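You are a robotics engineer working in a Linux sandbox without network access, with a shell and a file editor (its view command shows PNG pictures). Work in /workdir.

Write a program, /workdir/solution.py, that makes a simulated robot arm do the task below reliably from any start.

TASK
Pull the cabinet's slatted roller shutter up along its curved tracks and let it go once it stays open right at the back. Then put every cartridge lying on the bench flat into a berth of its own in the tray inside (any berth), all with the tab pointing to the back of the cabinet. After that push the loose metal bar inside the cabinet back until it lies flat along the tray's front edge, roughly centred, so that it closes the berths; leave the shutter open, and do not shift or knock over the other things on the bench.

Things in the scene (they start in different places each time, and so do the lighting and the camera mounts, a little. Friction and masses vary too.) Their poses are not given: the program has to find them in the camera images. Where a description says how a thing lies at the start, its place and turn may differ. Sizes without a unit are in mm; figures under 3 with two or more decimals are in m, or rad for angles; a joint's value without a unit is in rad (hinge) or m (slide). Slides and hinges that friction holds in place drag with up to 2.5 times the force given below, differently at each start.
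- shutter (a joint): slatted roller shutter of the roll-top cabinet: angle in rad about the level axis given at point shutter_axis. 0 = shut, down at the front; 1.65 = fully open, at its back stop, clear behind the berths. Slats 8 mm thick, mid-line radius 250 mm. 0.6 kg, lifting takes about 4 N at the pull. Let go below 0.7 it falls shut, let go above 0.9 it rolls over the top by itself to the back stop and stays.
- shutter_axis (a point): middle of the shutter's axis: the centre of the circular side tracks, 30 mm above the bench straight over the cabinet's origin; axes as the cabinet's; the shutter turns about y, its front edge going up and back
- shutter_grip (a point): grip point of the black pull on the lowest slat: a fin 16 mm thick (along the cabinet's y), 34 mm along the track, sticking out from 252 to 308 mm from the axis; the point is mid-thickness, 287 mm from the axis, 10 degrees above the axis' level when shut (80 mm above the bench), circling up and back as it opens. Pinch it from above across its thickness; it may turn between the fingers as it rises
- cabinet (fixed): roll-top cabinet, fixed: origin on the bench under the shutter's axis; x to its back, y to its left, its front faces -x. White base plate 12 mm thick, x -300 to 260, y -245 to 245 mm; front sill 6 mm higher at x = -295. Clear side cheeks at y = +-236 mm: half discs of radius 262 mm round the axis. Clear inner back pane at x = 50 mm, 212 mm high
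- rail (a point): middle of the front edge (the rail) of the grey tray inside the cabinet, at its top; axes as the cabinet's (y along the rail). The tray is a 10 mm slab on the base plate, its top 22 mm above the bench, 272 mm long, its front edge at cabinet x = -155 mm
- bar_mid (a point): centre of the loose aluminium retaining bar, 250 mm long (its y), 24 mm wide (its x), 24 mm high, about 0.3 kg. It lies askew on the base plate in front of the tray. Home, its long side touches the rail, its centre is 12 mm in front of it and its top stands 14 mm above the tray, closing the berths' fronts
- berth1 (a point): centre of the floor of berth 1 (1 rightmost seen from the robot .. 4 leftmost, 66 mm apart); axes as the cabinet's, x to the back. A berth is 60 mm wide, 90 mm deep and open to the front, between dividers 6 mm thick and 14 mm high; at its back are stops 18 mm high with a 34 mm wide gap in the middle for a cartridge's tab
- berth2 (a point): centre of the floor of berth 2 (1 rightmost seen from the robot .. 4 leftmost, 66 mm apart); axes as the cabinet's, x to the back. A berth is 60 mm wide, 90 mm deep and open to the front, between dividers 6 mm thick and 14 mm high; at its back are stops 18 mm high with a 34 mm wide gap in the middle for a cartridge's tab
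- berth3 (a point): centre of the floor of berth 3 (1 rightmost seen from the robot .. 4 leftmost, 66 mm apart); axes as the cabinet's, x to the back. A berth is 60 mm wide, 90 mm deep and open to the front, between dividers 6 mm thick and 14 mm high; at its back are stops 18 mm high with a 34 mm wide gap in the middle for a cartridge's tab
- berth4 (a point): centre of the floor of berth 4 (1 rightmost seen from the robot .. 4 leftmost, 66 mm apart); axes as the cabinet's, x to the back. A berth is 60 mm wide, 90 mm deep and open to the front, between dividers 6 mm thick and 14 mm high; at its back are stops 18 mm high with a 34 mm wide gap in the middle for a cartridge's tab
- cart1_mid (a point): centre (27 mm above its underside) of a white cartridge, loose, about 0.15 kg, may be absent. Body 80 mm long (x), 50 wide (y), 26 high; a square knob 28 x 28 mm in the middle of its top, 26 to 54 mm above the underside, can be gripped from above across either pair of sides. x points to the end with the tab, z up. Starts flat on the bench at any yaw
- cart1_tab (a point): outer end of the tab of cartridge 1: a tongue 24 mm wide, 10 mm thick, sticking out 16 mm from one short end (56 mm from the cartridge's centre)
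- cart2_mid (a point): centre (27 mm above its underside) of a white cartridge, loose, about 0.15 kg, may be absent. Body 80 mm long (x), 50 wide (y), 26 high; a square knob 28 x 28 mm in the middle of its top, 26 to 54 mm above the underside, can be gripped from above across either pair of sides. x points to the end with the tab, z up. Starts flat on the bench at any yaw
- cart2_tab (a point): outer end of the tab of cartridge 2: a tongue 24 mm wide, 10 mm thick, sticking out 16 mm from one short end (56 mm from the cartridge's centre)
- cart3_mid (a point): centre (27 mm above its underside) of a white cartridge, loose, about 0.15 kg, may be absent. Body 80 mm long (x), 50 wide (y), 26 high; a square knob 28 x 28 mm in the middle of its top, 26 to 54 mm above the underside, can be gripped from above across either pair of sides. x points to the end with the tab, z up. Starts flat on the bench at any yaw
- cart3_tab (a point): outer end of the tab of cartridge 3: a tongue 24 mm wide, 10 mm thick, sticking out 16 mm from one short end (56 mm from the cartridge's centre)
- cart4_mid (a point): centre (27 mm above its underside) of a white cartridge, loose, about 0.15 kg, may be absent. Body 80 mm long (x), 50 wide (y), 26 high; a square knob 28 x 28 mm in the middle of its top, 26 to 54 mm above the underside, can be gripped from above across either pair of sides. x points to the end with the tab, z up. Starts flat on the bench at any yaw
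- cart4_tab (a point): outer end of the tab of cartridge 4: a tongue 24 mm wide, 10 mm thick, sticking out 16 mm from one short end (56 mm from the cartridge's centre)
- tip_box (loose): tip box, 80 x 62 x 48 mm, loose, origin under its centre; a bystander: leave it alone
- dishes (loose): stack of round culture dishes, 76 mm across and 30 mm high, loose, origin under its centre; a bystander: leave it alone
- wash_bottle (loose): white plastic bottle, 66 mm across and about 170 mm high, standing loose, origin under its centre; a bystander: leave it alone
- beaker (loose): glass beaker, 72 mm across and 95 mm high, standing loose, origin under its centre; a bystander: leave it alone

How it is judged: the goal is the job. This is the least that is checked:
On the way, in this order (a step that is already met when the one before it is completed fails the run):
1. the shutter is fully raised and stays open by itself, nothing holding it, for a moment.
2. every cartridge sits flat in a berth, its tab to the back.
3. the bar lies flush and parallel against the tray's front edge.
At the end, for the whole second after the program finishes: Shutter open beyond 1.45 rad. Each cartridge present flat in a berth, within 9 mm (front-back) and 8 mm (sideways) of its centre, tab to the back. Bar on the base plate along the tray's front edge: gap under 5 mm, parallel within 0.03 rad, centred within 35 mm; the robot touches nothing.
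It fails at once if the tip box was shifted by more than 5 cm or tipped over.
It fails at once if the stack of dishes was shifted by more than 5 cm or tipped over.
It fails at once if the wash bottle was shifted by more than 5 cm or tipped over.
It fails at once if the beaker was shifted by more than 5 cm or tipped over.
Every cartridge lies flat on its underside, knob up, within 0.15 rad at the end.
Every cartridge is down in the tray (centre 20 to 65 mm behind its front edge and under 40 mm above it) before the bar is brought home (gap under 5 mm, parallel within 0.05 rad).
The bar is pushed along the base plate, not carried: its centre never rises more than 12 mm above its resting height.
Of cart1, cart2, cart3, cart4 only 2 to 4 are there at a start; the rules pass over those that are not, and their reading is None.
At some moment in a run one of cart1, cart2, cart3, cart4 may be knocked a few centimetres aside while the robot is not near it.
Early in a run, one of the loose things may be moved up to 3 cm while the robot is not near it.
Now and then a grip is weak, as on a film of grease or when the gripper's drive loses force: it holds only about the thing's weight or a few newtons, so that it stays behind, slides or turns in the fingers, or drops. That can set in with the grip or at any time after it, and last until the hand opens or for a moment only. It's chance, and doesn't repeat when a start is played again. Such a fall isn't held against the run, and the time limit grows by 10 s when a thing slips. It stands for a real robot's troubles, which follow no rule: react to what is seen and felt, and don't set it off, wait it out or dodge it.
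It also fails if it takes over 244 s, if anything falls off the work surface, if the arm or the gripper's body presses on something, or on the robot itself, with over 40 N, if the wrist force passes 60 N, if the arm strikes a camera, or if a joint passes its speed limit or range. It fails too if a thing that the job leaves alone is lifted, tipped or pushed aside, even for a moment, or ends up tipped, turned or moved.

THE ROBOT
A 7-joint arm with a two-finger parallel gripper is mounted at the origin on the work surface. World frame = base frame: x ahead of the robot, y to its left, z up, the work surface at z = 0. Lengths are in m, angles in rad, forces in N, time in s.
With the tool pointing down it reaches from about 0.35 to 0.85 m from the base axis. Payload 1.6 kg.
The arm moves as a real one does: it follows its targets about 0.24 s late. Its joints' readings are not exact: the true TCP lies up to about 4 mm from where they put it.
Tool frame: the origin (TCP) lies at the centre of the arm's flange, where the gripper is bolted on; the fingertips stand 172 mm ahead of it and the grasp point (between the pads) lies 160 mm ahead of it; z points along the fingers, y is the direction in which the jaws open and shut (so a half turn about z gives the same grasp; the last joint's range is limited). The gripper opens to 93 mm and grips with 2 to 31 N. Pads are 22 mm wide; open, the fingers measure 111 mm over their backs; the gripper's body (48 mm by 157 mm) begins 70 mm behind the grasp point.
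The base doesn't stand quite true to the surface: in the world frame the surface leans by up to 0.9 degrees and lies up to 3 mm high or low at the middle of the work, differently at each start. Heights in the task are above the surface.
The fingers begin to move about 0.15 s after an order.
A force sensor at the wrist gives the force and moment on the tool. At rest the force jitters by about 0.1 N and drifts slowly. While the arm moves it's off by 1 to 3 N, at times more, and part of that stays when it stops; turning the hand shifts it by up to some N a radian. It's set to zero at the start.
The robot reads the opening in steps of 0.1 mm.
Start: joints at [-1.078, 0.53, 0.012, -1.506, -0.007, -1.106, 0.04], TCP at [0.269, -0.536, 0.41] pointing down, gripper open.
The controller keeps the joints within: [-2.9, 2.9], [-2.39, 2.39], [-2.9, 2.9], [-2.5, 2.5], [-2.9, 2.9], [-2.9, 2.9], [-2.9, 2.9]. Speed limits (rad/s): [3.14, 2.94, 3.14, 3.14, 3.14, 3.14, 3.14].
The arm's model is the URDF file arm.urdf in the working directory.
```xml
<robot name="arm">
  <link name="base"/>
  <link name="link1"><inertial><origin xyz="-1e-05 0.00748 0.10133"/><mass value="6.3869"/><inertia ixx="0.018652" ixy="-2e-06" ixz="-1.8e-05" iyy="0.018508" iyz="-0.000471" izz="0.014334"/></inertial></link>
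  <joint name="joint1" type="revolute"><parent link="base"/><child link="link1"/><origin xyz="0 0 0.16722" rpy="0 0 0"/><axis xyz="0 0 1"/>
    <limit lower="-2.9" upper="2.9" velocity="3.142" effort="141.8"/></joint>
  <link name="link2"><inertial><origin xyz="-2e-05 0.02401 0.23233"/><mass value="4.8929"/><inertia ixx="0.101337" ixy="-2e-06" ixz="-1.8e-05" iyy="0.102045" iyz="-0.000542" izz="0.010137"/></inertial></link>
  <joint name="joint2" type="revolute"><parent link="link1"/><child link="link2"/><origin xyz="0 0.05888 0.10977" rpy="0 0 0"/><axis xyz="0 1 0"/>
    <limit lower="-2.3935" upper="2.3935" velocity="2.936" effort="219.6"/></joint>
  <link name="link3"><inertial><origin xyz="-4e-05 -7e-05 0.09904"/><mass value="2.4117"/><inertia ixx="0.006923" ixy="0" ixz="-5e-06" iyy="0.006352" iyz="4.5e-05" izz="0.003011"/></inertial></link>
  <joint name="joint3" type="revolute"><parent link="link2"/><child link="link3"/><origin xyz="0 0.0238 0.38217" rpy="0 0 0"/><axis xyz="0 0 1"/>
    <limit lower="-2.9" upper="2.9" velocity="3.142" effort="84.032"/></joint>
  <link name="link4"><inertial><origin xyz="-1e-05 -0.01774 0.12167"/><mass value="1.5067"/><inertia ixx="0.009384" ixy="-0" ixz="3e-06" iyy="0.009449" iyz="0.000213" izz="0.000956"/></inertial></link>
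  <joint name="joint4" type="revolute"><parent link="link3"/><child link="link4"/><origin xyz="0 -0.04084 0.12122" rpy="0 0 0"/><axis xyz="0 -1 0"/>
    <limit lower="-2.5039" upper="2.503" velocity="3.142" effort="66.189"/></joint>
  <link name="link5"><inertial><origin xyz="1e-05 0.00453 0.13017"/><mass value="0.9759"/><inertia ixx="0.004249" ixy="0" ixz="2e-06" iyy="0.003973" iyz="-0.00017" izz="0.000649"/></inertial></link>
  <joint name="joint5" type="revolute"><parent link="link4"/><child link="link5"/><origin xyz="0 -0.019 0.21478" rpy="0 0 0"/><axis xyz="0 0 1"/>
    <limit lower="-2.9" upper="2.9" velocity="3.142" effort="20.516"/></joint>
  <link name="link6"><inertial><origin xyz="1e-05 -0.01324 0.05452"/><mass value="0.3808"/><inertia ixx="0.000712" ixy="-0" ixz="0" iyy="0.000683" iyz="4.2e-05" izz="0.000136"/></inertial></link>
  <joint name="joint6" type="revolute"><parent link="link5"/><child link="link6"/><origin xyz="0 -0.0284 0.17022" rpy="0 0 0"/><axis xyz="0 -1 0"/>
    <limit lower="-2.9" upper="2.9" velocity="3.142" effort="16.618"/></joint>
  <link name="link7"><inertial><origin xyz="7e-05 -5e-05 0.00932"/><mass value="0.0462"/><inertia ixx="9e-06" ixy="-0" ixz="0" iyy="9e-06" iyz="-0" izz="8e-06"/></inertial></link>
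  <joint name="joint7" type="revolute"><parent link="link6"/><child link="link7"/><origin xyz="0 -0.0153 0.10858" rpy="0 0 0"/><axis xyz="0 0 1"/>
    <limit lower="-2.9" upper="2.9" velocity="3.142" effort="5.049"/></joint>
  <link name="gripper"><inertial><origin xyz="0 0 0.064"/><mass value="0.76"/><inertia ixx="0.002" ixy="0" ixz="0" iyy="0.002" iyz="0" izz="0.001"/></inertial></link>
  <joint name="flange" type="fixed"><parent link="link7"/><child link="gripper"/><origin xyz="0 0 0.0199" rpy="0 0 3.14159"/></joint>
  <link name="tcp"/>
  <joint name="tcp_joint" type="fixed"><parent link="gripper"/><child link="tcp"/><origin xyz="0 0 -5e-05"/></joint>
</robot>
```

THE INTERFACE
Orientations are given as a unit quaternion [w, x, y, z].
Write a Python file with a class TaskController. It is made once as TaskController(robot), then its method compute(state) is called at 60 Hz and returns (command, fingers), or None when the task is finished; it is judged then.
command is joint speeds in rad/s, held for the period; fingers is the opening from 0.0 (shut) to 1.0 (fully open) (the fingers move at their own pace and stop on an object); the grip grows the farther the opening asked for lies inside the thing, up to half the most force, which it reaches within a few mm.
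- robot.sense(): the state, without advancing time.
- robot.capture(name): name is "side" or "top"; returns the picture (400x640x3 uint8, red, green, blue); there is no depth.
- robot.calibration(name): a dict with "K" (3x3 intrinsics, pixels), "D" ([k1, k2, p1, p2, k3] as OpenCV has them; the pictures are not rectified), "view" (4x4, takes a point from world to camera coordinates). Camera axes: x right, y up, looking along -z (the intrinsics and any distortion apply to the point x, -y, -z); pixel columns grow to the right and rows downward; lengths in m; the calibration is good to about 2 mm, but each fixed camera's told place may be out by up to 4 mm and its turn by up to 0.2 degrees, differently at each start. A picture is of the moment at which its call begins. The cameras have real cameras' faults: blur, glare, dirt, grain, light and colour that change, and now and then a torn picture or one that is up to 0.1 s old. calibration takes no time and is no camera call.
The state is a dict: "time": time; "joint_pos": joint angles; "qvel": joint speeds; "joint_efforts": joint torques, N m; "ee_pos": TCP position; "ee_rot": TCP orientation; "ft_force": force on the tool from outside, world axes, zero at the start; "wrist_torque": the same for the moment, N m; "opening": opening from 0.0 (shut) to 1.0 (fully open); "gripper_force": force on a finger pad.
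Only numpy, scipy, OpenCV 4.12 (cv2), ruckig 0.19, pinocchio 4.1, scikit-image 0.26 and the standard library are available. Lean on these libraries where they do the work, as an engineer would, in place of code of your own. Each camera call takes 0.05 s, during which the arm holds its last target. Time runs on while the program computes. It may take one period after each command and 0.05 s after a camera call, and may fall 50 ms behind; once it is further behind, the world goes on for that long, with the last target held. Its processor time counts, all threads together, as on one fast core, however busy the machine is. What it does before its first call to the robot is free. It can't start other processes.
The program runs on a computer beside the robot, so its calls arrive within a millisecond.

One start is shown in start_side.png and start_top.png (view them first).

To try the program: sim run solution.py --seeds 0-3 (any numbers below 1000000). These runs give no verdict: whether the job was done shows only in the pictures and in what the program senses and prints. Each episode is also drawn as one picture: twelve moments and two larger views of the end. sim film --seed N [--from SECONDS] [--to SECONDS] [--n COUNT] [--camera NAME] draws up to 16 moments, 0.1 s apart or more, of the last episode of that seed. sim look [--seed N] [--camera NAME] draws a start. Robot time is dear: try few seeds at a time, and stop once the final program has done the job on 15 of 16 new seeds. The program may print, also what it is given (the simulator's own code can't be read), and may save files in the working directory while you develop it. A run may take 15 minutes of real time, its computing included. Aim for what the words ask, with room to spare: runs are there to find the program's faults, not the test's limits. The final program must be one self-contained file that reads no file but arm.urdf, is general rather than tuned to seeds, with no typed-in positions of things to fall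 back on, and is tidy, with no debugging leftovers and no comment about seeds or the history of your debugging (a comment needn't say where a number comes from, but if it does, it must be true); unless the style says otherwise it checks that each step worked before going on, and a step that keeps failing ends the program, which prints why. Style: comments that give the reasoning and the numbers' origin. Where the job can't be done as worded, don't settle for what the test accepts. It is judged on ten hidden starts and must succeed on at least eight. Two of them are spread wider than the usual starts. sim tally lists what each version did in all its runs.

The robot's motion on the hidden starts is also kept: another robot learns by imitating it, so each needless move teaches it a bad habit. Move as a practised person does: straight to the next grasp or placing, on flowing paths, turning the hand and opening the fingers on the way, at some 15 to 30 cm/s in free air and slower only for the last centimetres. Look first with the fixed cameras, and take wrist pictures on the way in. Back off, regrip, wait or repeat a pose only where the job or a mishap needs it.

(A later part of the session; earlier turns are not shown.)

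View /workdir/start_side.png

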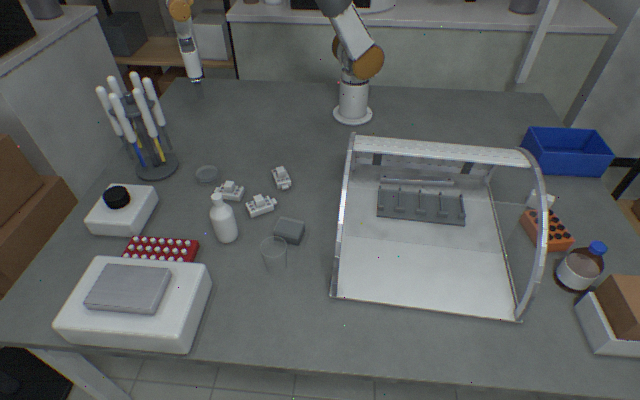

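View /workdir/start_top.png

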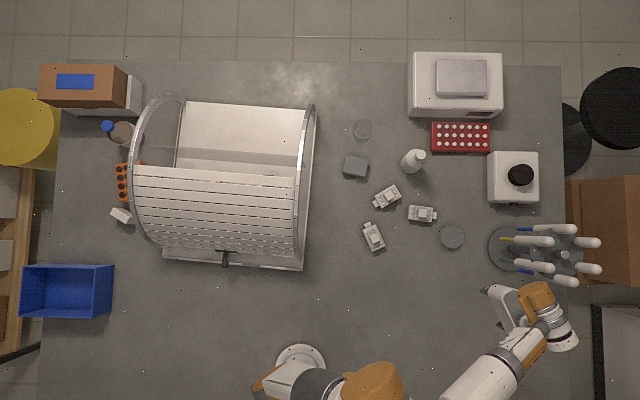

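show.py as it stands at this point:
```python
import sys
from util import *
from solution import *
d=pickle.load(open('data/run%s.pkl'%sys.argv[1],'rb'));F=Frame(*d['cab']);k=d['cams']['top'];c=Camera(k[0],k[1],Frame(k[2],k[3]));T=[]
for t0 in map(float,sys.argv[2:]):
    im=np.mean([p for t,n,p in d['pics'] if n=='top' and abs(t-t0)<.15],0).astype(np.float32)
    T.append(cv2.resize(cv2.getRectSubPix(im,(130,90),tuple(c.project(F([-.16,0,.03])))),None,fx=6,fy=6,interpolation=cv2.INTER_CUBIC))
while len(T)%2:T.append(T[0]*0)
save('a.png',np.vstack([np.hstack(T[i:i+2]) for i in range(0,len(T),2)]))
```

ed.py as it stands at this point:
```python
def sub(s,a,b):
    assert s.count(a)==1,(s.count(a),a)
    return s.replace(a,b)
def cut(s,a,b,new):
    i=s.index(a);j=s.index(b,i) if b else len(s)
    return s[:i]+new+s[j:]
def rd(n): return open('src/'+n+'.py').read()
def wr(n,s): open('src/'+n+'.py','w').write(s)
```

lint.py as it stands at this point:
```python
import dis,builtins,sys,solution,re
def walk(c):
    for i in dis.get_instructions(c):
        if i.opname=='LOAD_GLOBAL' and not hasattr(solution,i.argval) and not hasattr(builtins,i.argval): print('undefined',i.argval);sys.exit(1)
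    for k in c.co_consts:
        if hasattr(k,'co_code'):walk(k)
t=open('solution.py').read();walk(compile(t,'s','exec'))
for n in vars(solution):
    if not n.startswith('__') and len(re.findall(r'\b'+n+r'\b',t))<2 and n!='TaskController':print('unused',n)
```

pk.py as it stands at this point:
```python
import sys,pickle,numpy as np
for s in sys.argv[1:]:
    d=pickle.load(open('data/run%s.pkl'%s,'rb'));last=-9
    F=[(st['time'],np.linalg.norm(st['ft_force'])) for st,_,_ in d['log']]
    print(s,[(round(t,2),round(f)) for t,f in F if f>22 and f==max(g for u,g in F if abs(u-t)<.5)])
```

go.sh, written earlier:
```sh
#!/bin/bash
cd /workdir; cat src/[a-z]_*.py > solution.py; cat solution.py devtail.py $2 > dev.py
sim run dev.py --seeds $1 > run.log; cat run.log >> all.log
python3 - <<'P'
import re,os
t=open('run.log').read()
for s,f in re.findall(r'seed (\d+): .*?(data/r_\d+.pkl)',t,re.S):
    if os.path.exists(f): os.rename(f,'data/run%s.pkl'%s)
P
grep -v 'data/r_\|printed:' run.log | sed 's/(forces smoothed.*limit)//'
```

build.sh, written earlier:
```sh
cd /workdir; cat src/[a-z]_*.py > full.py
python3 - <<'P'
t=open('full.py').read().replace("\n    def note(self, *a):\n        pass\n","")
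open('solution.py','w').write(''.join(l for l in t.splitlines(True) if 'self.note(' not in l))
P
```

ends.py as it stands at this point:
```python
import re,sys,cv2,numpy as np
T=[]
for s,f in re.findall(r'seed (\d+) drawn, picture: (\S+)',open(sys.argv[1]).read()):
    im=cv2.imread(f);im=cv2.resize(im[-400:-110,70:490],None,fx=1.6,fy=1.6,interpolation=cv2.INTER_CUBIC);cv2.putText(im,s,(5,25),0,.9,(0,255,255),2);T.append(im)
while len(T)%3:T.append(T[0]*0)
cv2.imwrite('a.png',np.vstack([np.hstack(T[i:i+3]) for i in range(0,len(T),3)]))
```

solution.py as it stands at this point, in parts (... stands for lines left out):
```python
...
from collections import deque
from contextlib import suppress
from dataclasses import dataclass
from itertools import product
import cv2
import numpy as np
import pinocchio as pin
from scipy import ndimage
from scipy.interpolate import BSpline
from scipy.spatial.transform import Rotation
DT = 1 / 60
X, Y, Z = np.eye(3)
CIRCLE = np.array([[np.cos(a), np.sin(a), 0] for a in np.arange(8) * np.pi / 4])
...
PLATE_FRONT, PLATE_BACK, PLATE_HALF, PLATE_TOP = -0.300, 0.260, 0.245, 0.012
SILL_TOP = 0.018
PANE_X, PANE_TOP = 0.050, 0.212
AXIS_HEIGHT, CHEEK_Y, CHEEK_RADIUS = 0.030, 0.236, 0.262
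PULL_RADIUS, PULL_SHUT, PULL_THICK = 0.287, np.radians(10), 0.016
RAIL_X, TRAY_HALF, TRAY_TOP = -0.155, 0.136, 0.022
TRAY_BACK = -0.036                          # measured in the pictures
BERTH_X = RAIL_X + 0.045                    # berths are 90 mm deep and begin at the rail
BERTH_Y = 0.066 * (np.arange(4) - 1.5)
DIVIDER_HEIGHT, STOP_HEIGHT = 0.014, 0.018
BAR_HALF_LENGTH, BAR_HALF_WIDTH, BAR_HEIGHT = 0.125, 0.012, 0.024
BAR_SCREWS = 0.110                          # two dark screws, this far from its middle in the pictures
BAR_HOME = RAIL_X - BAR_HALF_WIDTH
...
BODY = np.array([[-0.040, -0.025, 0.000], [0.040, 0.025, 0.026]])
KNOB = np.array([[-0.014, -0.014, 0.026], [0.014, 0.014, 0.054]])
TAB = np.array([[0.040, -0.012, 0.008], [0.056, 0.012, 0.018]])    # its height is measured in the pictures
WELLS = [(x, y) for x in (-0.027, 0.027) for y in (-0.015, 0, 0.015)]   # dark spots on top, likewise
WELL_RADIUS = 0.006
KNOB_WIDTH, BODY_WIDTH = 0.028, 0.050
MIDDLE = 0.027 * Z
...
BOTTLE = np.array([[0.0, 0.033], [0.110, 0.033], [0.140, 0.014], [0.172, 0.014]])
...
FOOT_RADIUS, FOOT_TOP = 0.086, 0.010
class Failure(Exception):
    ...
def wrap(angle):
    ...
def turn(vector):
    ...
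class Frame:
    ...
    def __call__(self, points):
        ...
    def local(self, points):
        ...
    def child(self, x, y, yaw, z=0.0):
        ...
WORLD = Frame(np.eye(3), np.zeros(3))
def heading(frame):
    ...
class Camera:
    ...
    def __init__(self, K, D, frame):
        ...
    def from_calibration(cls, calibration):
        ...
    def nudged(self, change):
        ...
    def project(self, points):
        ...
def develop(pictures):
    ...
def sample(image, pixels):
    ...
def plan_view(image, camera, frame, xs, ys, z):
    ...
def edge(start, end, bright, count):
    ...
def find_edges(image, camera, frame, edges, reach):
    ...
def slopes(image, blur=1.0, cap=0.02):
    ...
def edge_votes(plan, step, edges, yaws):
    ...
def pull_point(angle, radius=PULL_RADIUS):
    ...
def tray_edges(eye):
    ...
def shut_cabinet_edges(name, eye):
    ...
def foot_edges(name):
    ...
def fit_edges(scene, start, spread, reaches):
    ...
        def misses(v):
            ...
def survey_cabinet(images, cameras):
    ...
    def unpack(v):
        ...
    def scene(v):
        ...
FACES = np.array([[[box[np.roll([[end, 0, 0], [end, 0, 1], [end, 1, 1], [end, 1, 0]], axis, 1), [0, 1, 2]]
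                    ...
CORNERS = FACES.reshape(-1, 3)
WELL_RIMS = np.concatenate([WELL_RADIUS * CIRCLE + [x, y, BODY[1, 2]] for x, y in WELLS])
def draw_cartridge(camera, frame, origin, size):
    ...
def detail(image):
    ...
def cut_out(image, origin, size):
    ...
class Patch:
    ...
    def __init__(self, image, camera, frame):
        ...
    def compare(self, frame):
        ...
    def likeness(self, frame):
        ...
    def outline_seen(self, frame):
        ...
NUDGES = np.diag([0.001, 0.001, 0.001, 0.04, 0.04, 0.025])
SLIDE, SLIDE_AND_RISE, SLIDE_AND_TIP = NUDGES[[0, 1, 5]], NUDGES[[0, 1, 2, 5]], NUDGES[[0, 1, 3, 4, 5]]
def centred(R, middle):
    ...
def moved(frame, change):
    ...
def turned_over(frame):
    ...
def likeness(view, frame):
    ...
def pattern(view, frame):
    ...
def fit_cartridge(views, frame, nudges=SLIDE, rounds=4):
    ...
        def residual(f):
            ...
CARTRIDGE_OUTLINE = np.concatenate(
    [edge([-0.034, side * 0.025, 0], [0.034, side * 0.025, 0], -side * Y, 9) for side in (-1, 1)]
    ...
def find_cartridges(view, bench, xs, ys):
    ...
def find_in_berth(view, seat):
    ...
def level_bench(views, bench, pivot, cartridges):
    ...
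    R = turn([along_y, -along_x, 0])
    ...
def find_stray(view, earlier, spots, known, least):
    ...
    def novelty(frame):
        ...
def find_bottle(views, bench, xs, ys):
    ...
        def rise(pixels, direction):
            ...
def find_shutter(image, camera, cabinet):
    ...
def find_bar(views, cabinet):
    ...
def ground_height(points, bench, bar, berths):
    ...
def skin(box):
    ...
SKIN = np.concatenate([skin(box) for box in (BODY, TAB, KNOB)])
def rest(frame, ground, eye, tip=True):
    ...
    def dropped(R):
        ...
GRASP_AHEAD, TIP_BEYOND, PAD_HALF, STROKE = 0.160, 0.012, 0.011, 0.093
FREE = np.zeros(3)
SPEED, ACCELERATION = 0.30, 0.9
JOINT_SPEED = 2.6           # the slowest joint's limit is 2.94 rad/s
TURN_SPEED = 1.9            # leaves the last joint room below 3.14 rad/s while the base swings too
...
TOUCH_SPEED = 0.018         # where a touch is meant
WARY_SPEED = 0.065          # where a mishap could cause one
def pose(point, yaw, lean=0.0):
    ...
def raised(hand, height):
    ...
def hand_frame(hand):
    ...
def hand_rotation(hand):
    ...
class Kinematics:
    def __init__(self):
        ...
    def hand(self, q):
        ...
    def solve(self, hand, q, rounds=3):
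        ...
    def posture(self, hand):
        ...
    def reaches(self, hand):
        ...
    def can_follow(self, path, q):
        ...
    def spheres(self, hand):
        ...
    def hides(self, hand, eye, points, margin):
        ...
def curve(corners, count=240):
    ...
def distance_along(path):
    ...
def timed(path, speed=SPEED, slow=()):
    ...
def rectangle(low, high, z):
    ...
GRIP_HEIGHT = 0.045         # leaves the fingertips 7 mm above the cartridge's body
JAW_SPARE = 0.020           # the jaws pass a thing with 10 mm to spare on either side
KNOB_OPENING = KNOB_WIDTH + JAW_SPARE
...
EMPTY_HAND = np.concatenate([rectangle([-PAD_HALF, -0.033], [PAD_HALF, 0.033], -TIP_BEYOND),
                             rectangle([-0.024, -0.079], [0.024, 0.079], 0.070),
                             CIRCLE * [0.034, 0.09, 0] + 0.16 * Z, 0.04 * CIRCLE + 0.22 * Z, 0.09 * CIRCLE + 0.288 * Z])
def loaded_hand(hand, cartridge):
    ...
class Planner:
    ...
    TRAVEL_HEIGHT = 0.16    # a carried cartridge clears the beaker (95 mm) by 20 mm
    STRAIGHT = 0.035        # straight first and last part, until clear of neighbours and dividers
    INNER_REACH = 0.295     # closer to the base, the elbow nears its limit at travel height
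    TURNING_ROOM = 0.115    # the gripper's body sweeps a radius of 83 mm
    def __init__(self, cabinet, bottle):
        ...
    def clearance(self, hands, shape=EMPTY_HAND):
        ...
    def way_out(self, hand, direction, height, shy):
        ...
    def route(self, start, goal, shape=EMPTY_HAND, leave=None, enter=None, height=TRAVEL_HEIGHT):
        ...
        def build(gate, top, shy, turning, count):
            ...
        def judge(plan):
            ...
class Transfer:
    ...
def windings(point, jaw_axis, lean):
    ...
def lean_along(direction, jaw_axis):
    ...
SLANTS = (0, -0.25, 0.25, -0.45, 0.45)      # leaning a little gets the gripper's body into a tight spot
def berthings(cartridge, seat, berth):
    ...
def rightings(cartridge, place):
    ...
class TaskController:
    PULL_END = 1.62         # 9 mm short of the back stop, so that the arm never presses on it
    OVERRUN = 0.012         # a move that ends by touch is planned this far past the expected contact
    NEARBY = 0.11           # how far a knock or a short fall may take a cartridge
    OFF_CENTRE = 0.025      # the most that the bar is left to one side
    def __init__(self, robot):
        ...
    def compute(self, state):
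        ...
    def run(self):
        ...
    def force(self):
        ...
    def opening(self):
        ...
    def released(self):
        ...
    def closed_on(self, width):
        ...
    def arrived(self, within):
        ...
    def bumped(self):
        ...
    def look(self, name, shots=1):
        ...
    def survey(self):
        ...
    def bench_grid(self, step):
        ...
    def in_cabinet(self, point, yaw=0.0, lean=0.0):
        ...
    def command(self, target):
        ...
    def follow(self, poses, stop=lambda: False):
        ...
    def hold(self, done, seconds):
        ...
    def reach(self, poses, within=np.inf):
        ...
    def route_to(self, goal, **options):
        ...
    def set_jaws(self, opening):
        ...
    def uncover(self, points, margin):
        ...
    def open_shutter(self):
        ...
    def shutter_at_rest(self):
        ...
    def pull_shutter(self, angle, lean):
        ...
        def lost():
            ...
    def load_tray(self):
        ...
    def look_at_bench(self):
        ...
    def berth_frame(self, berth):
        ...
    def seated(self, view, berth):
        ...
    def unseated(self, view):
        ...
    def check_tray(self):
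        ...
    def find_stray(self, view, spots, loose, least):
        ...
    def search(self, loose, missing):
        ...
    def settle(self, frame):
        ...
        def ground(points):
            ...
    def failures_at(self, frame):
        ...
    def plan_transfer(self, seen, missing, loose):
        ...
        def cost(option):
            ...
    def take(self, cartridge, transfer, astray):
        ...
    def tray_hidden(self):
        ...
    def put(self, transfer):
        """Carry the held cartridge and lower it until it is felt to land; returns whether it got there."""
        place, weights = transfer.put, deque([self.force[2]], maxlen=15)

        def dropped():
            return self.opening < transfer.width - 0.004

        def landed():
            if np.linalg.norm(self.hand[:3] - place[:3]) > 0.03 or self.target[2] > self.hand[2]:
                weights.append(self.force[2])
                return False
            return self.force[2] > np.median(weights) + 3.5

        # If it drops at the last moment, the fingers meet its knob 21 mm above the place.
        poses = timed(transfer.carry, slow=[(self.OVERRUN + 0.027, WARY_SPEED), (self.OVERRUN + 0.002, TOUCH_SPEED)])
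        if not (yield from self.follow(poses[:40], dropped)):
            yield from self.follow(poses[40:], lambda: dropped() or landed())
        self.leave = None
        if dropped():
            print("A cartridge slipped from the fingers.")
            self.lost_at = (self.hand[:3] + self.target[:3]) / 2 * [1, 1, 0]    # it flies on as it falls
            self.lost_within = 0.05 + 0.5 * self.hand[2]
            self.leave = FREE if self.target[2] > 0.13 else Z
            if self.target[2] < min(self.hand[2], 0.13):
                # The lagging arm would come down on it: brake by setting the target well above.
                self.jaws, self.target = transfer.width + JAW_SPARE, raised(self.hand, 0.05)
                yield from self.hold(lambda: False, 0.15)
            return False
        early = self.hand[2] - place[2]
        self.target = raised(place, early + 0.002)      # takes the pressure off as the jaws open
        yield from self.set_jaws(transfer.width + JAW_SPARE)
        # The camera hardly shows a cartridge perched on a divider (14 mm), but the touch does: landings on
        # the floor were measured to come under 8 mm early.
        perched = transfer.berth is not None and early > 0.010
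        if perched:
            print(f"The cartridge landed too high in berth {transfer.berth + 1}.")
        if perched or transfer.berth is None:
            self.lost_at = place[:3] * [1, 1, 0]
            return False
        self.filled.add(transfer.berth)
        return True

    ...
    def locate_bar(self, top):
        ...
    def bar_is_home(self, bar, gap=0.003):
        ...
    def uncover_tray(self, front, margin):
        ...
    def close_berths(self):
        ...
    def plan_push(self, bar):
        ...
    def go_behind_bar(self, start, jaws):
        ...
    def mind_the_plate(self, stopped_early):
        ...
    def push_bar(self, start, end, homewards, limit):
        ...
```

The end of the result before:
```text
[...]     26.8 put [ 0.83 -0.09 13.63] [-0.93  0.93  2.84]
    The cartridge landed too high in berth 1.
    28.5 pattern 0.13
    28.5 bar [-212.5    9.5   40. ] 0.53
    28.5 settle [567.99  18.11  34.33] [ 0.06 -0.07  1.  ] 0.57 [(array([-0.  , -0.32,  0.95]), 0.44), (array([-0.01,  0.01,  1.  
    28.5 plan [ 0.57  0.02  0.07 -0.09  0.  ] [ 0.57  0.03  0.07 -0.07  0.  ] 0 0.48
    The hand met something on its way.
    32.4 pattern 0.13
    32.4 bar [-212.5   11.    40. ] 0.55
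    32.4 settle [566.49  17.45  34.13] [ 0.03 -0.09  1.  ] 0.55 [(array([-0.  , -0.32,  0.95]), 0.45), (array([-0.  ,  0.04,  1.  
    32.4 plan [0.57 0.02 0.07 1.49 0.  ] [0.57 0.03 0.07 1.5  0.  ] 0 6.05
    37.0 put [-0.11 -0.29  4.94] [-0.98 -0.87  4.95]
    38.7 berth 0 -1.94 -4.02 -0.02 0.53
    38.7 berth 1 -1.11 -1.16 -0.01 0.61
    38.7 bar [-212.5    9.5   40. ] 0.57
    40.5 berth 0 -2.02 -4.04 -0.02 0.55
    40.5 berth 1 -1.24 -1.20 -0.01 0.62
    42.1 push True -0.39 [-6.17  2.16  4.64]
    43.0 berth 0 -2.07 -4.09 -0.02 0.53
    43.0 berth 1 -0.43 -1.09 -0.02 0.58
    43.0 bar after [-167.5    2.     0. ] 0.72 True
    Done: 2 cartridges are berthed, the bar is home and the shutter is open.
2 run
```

```bash
cd /workdir && python3 show.py 156 15.4 43.0; cp a.png b.png; python3 show.py 111 34.2 52.4; cp a.png c.png;python3 show.py 2005 36.7; cp a.png d.png; python3 show.py 2007 30.7; python3 -c "
import cv2,numpy as np
a,b,c,d=[cv2.imread(n+'.png') for n in 'abcd'];cv2.imwrite('a.png',np.vstack([b,c,np.hstack([d[:,:780],a[:,:780]])]))"
```

View /workdir/a.png

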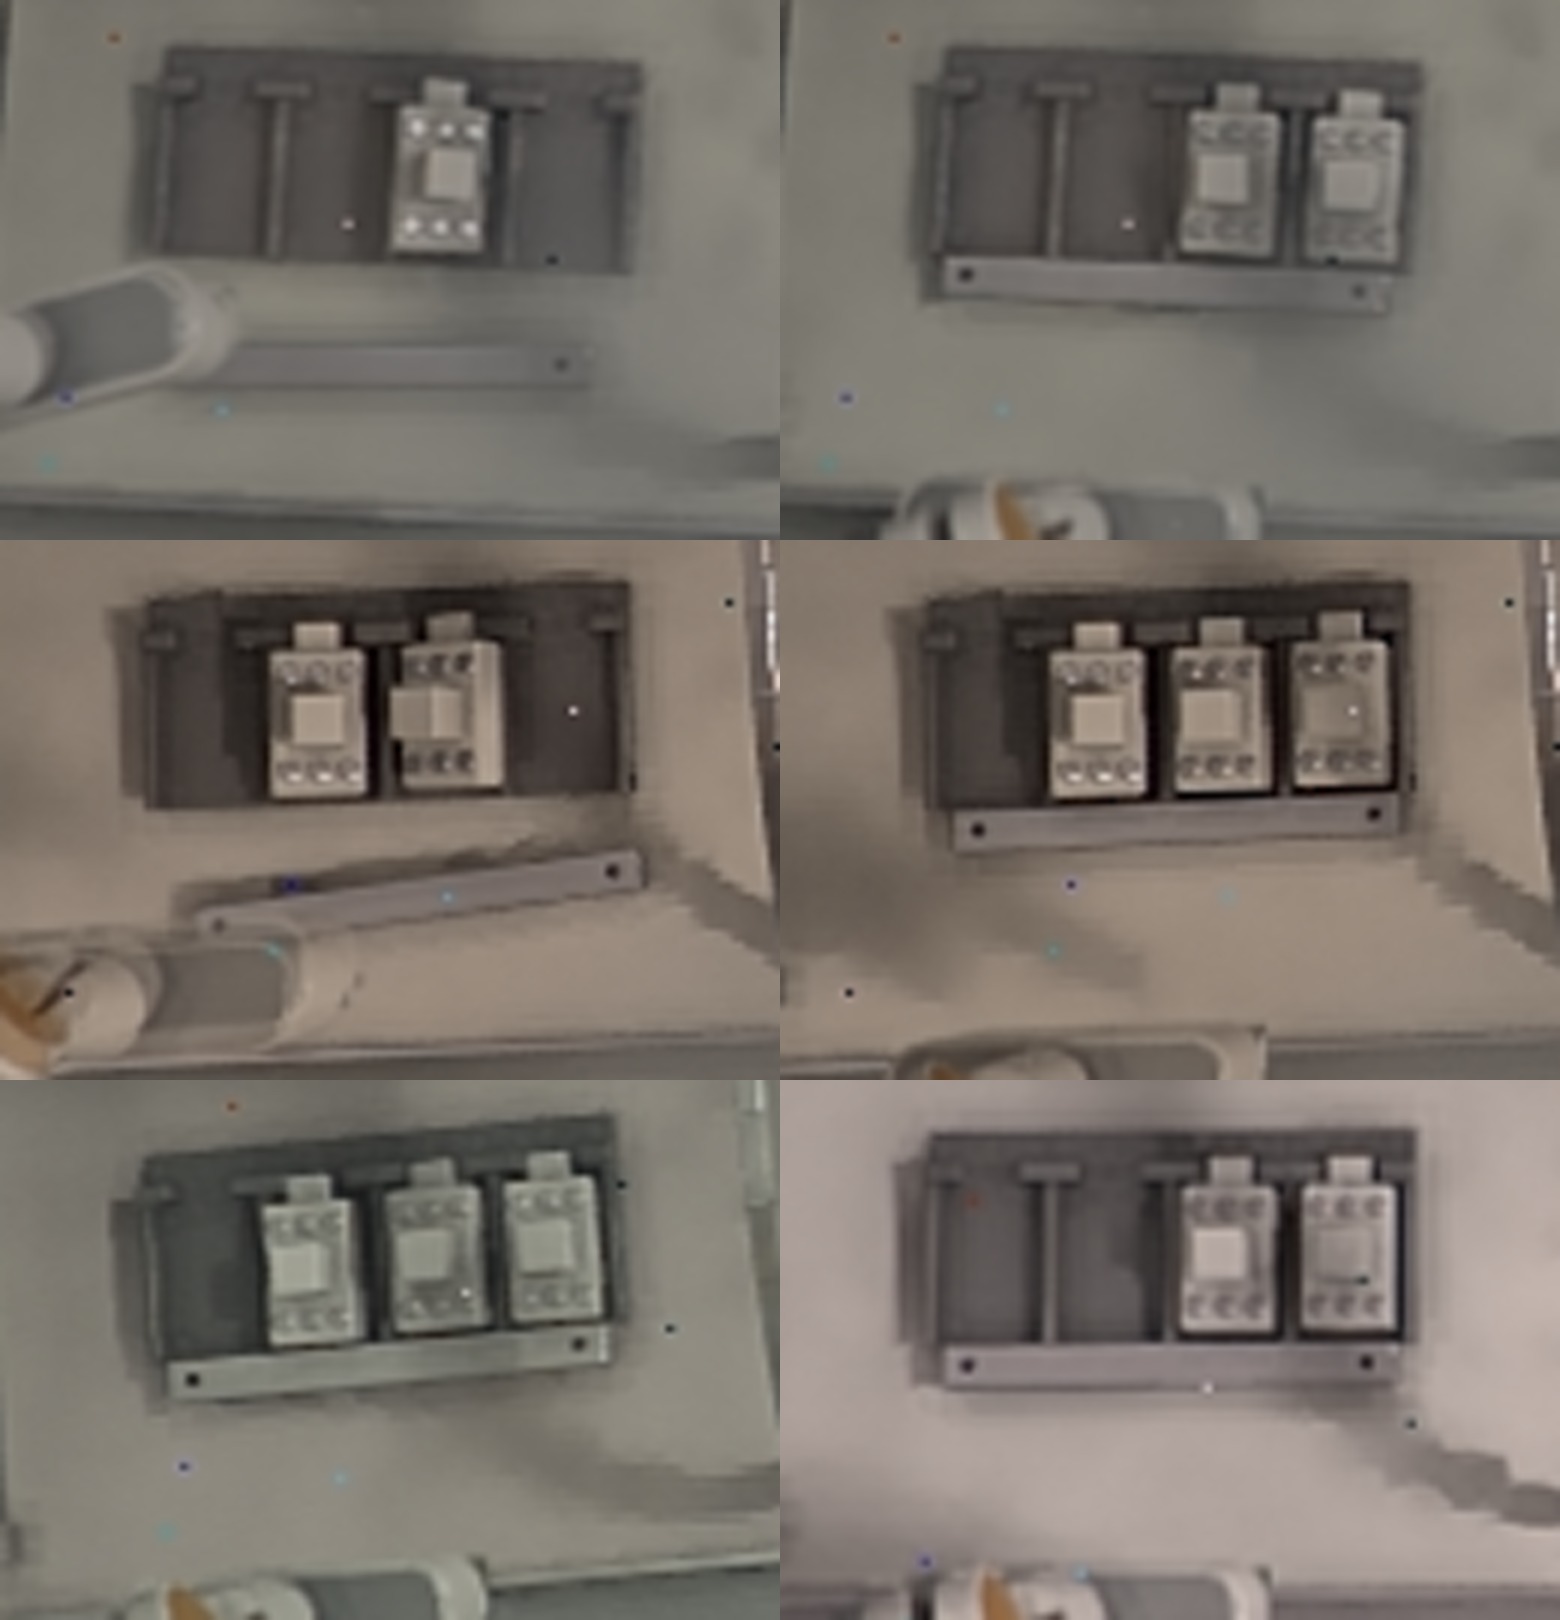

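```bash
cd /workdir && python3 - <<'P'
from ed import *
s=rd('f_job')
s=sub(s,'''but the touch does: landings on
        # the floor were measured to come under 8 mm early.''','''but the touch does: landings were
        # measured up to 9.4 mm early on the floor, and from 11.5 mm on a divider.''')
wr('f_job',s)
P
bash build.sh; python3 lint.py; grep -n 'note\|seed' solution.py; awk 'length>120' solution.py; md5sum solution.py; sim run solution.py --seeds 3000-3007 > f4.log; grep -v 'drawn\|printed' f4.log | sed 's/(forces smoothed.*limit)//'
sed 's/im\[-400:-110,70:490\],None,fx=1.6,fy=1.6/im[-275:-185,125:285],None,fx=4,fy=4/;s/a.png/b.png/' ends.py > ends2.py; python3 ends.py f4.log; python3 ends2.py f4.log
```

View /workdir/a.png

View /workdir/b.png

```text
3c0abefea7982e54c46175ea25589f76  solution.py
seed 3000: ran (29.4 s, 0.5 s of it while the program computed)
  peaks : {'wrist_N': 24.68, 'joint_speed': 0.4}
    Done: 2 cartridges are berthed, the bar is home and the shutter is open.
seed 3001: ran (43.32 s, 0.47 s of it while the program computed)
  peaks : {'wrist_N': 21.92, 'joint_speed': 0.68}
    Done: 4 cartridges are berthed, the bar is home and the shutter is open.
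seed 3002: ran (45.08 s, 0.69 s of it while the program computed)
  peaks : {'wrist_N': 45.0, 'joint_speed': 0.66}
    The cartridge has moved.
    The hand met something on its way.
    Done: 3 cartridges are berthed, the bar is home and the shutter is open.
seed 3003: ran (27.27 s, 0.31 s of it while the program computed)
  peaks : {'wrist_N': 16.9, 'joint_speed': 0.41}
    Done: 2 cartridges are berthed, the bar is home and the shutter is open.
seed 3004: ran (41.34 s, 0.71 s of it while the program computed)
  peaks : {'wrist_N': 18.06, 'joint_speed': 0.69}
    A cartridge slipped from the fingers.
    Done: 3 cartridges are berthed, the bar is home and the shutter is open.
seed 3005: ran (42.46 s, 1.62 s of it while the program computed)
  peaks : {'wrist_N': 27.76, 'joint_speed': 0.61}
    The cartridge in berth 1 is not seated.
    The cartridge landed too high in berth 1.
    Done: 2 cartridges are berthed, the bar is home and the shutter is open.
seed 3006: ran (49.33 s, 0.78 s of it while the program computed)
  peaks : {'wrist_N': 23.72, 'joint_speed': 0.64}
    A cartridge slipped from the fingers.
    Done: 4 cartridges are berthed, the bar is home and the shutter is open.
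seed 3007: ran (42.88 s, 0.37 s of it while the program computed)
  peaks : {'wrist_N': 14.92, 'joint_speed': 0.63}
    Done: 4 cartridges are berthed, the bar is home and the shutter is open.
8 run
```

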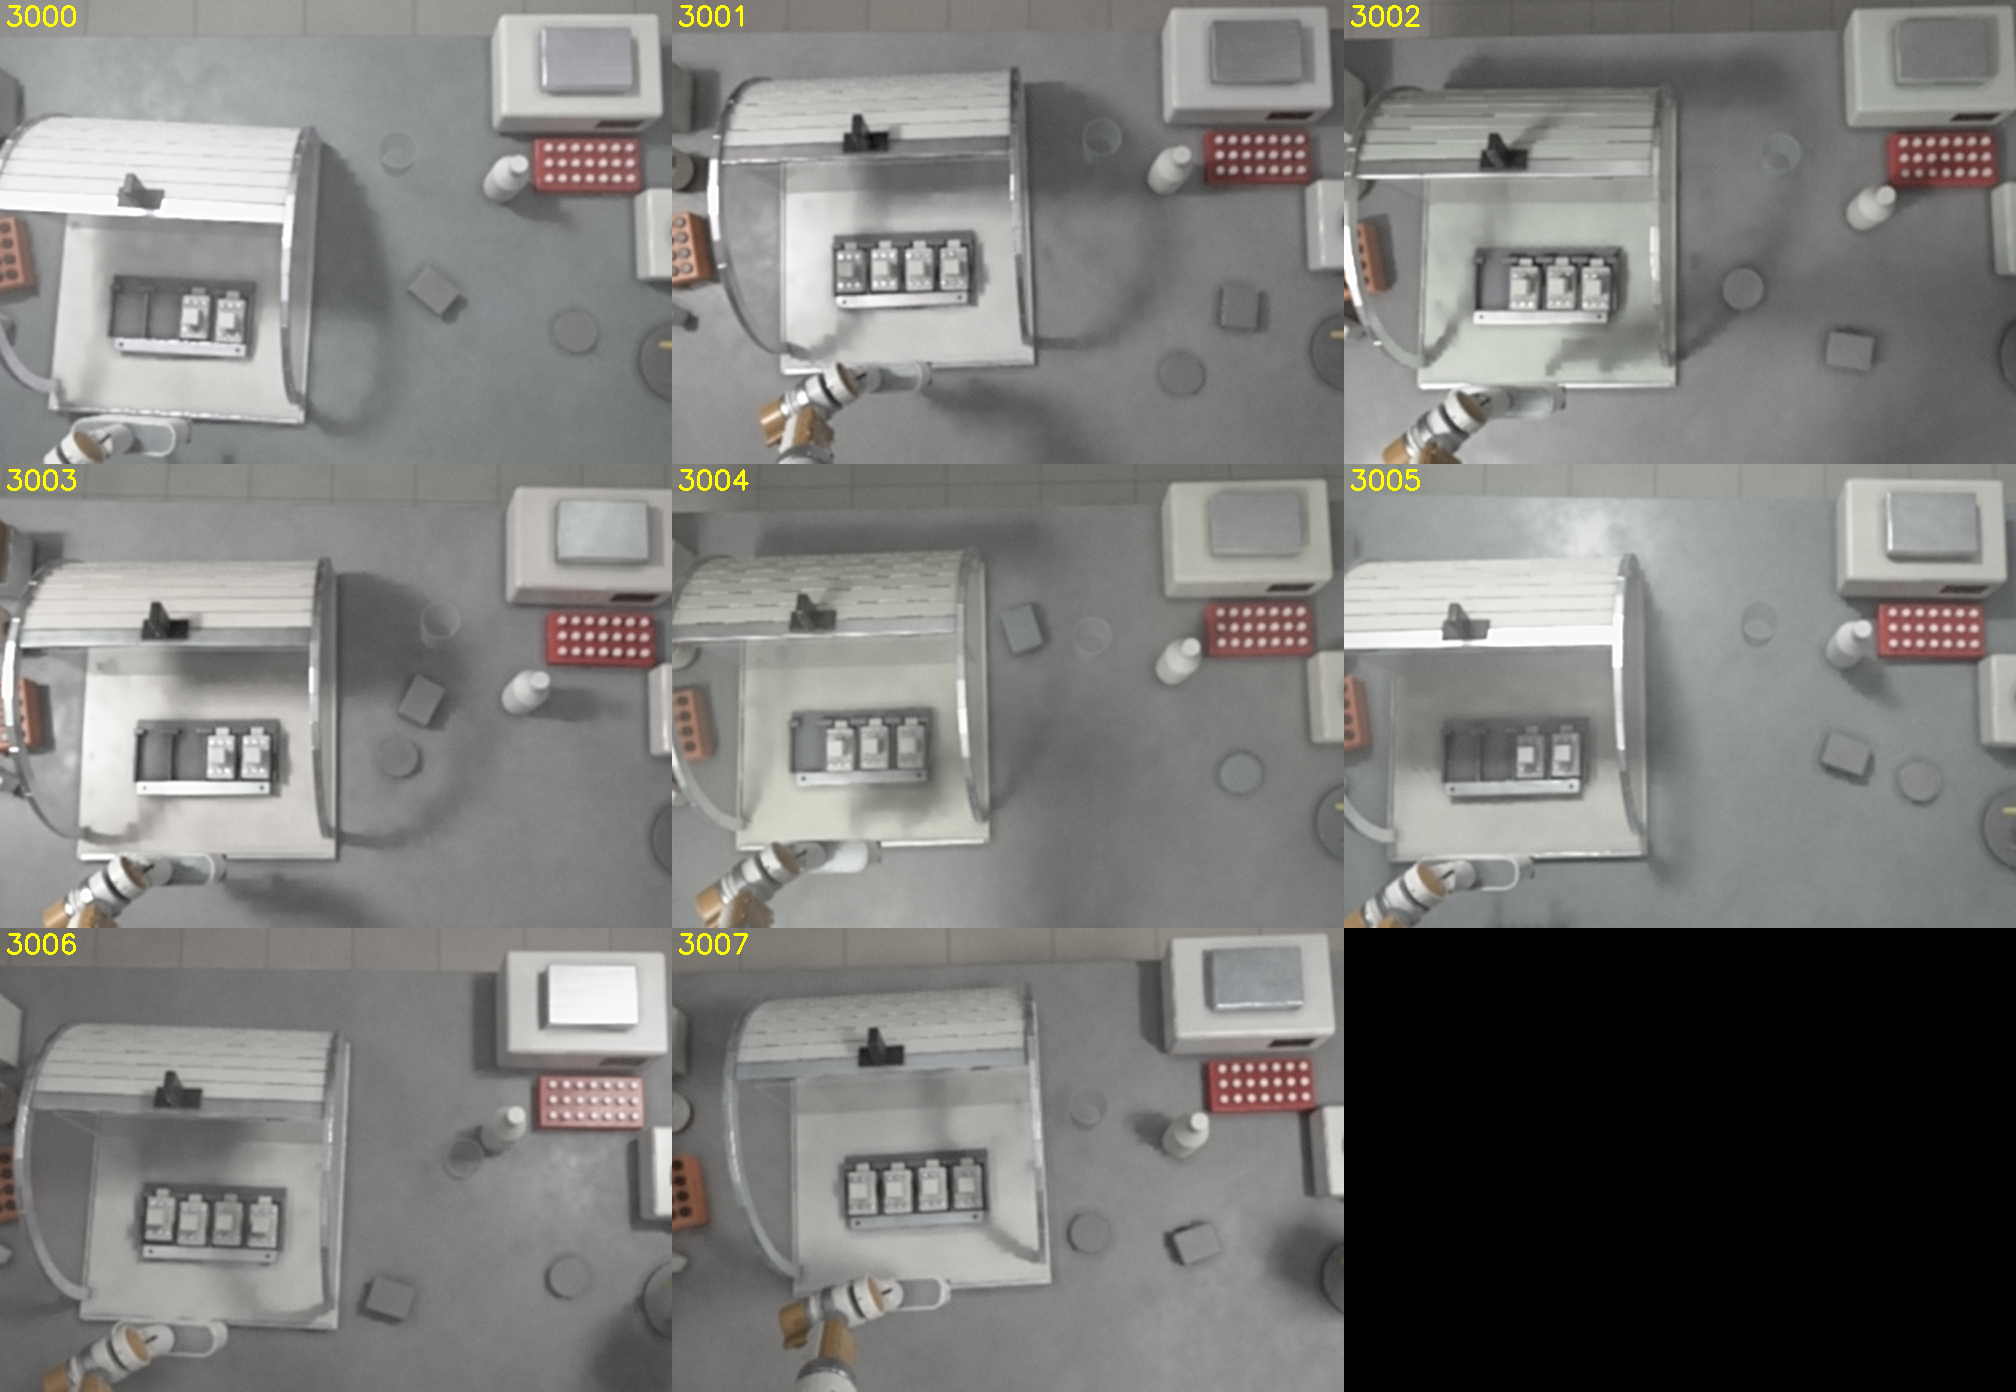

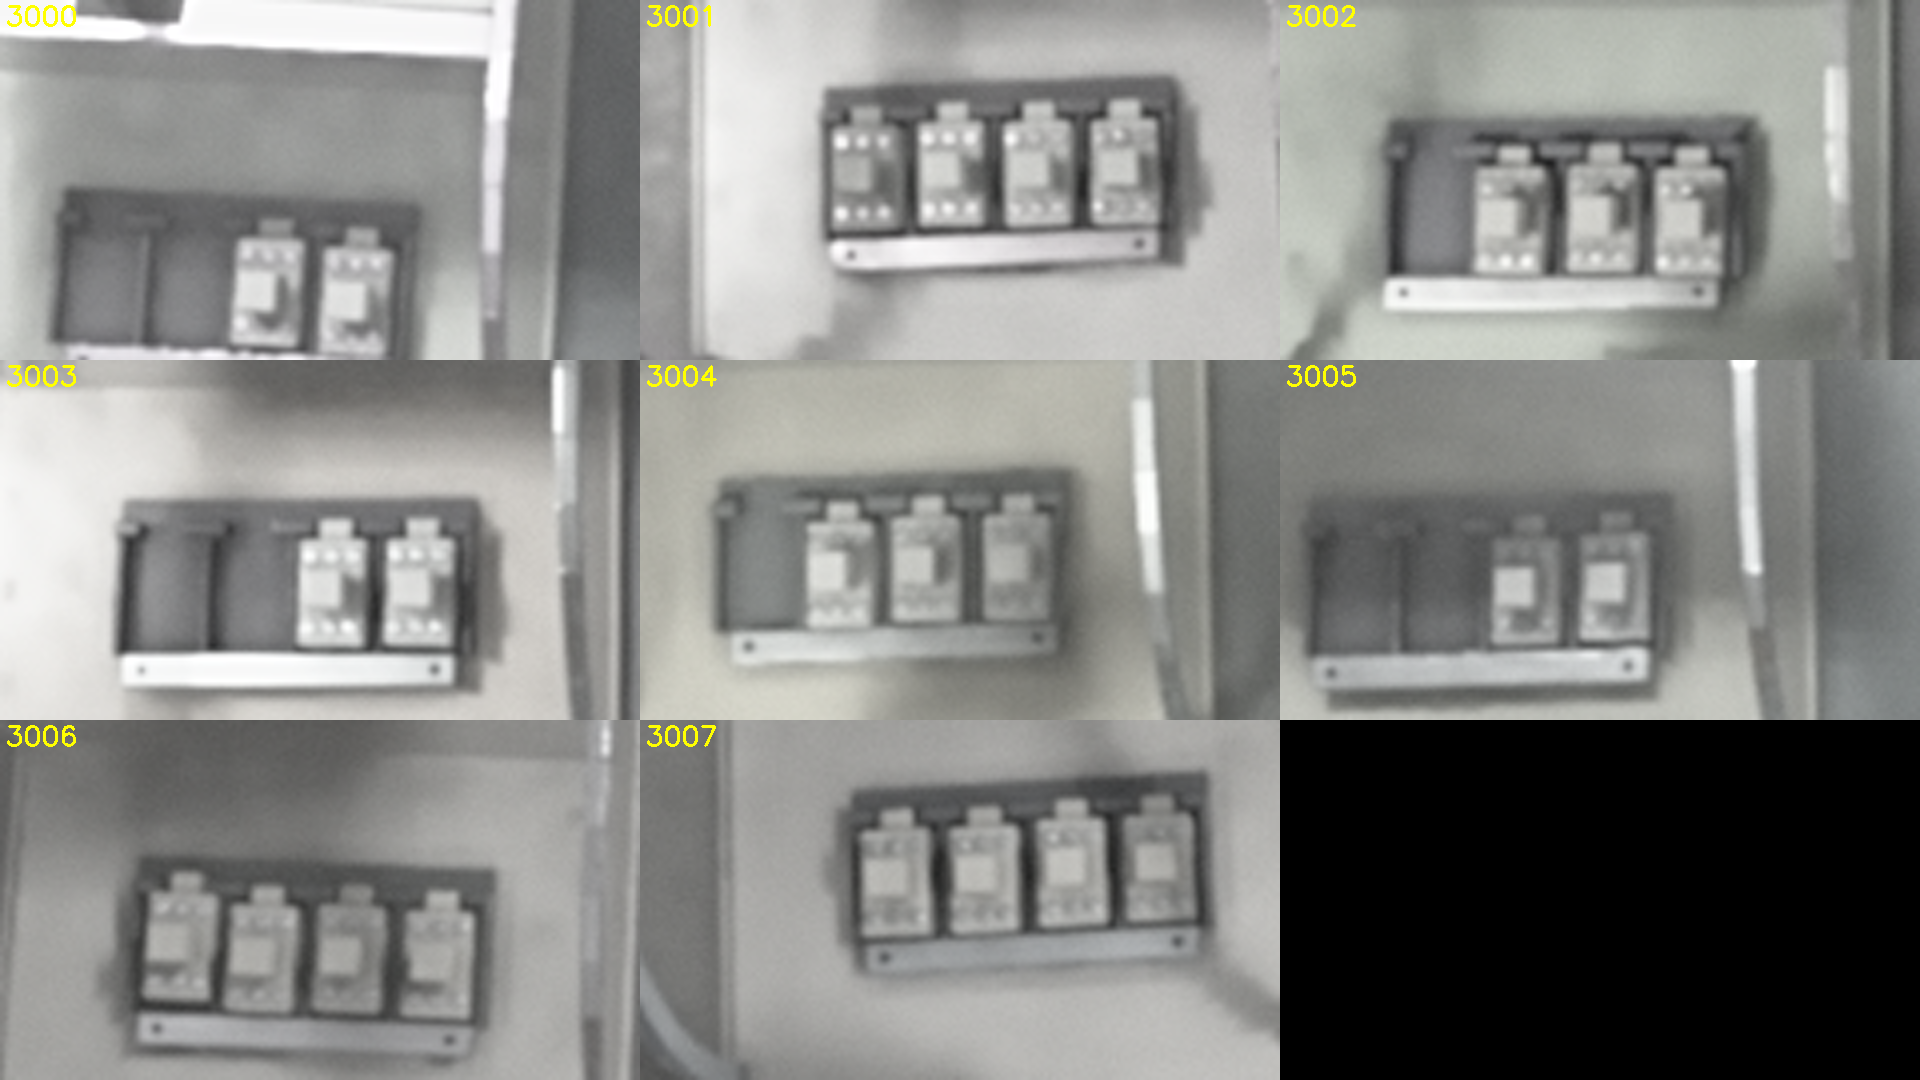

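```bash
cd /workdir && ./go.sh 3002 | grep -v 'drawn\|berth ' | cut -c1-200; python3 pk.py 3002
```

```text
seed 3002: ran (45.33 s, 0.91 s of it while the program computed)
  peaks : {'wrist_N': 44.82, 'joint_speed': 0.66}
    0.0 survey [ 0.67  0.23 -0.  ] -0.01 3 [-2.18 -1.56 -1.22]
    6.9 loose [array([ 412.67, -428.98,   -4.64,    3.  ]), array([ 595.72, -286.99,   -3.09,    0.47]), array([ 667.39, -185.76,   -2.33,    2.62])] bottle [ 698.02 -376.99   -2.74] off [-0.  -2.1 -0
    6.9 plan [ 0.41 -0.43  0.04 -0.14  0.  ] [0.56 0.26 0.07 3.13 0.  ] 2 4.41
    The cartridge has moved.
    11.7 loose [array([ 409.7 , -395.06,   -4.57,    2.99]), array([ 595.53, -287.32,   -3.09,    0.47]), array([ 667.08, -185.59,   -2.33,    2.62])] bottle [ 698.02 -376.99   -2.74] off [-0.  -2.1 -
    11.7 settle [ 409.71 -395.02   -4.45] [-0.01 -0.    1.  ] 0.54 [(array([-0.01, -0.  ,  1.  ]), 0.53), (array([-0.01, -0.  ,  1.  ]), 0.53), (array([-0.01, -0.  ,  1.  ]), 0.54), (array([-0.01, -0.
    11.7 plan [ 0.41 -0.4   0.04 -0.15  0.  ] [0.56 0.26 0.07 3.13 0.  ] 2 4.58
    The hand met something on its way.
    15.6 loose [array([ 409.43, -396.26,   -4.57,    2.99]), array([ 595.68, -287.43,   -3.09,    0.47]), array([ 667.2 , -185.5 ,   -2.33,    2.63])] bottle [ 698.02 -376.99   -2.74] off [-0.  -2.1 -
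    15.6 settle [ 409.44 -396.23   -4.45] [-0.01 -0.    1.  ] 0.53 [(array([-0.01, -0.  ,  1.  ]), 0.53), (array([-0.01, -0.  ,  1.  ]), 0.53), (array([-0.01, -0.  ,  1.  ]), 0.53), (array([-0.01, -0.
    15.6 plan [ 0.41 -0.4   0.04 -1.73  0.  ] [0.56 0.26 0.07 1.56 0.  ] 2 9.08
    22.7 put [0.47 0.37 0.39] [-1.43 -0.17  3.06]
    22.7 loose [array([ 595.52, -287.06,   -3.09,    0.47]), array([ 667.6 , -185.91,   -2.33,    2.62])] bottle [ 698.02 -376.99   -2.74] off [-0.  -2.1 -0. ]
    22.7 plan [ 0.6  -0.29  0.04  0.47  0.  ] [ 0.56  0.2   0.07 -0.01  0.  ] 1 1.58
    30.9 put [ 0.6   0.04 -0.86] [-1.24 -0.65  4.85]
    30.9 loose [array([ 667.21, -185.55,   -2.33,    2.62])] bottle [ 698.02 -376.99   -2.74] off [-0.  -2.1 -0. ]
    30.9 plan [ 0.67 -0.19  0.04 -0.52  0.  ] [0.56 0.13 0.07 3.13 0.  ] 0 5.18
    39.3 put [ 0.56  0.04 -0.86] [-2.14  0.16  4.92]
    39.3 loose [] bottle [ 698.02 -376.99   -2.74] off [-0.  -2.1 -0. ]
    39.3 bar [-214.    15.5   56. ] 0.76
    43.0 push True -3.31 [-6.34  0.07  6.07]
    43.9 bar after [-167.5    6.5    8. ] 0.91 True
    Done: 3 cartridges are berthed, the bar is home and the shutter is open.
1 run
3002 [(4.21, 36), (14.0, 56), (30.93, 22)]
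```

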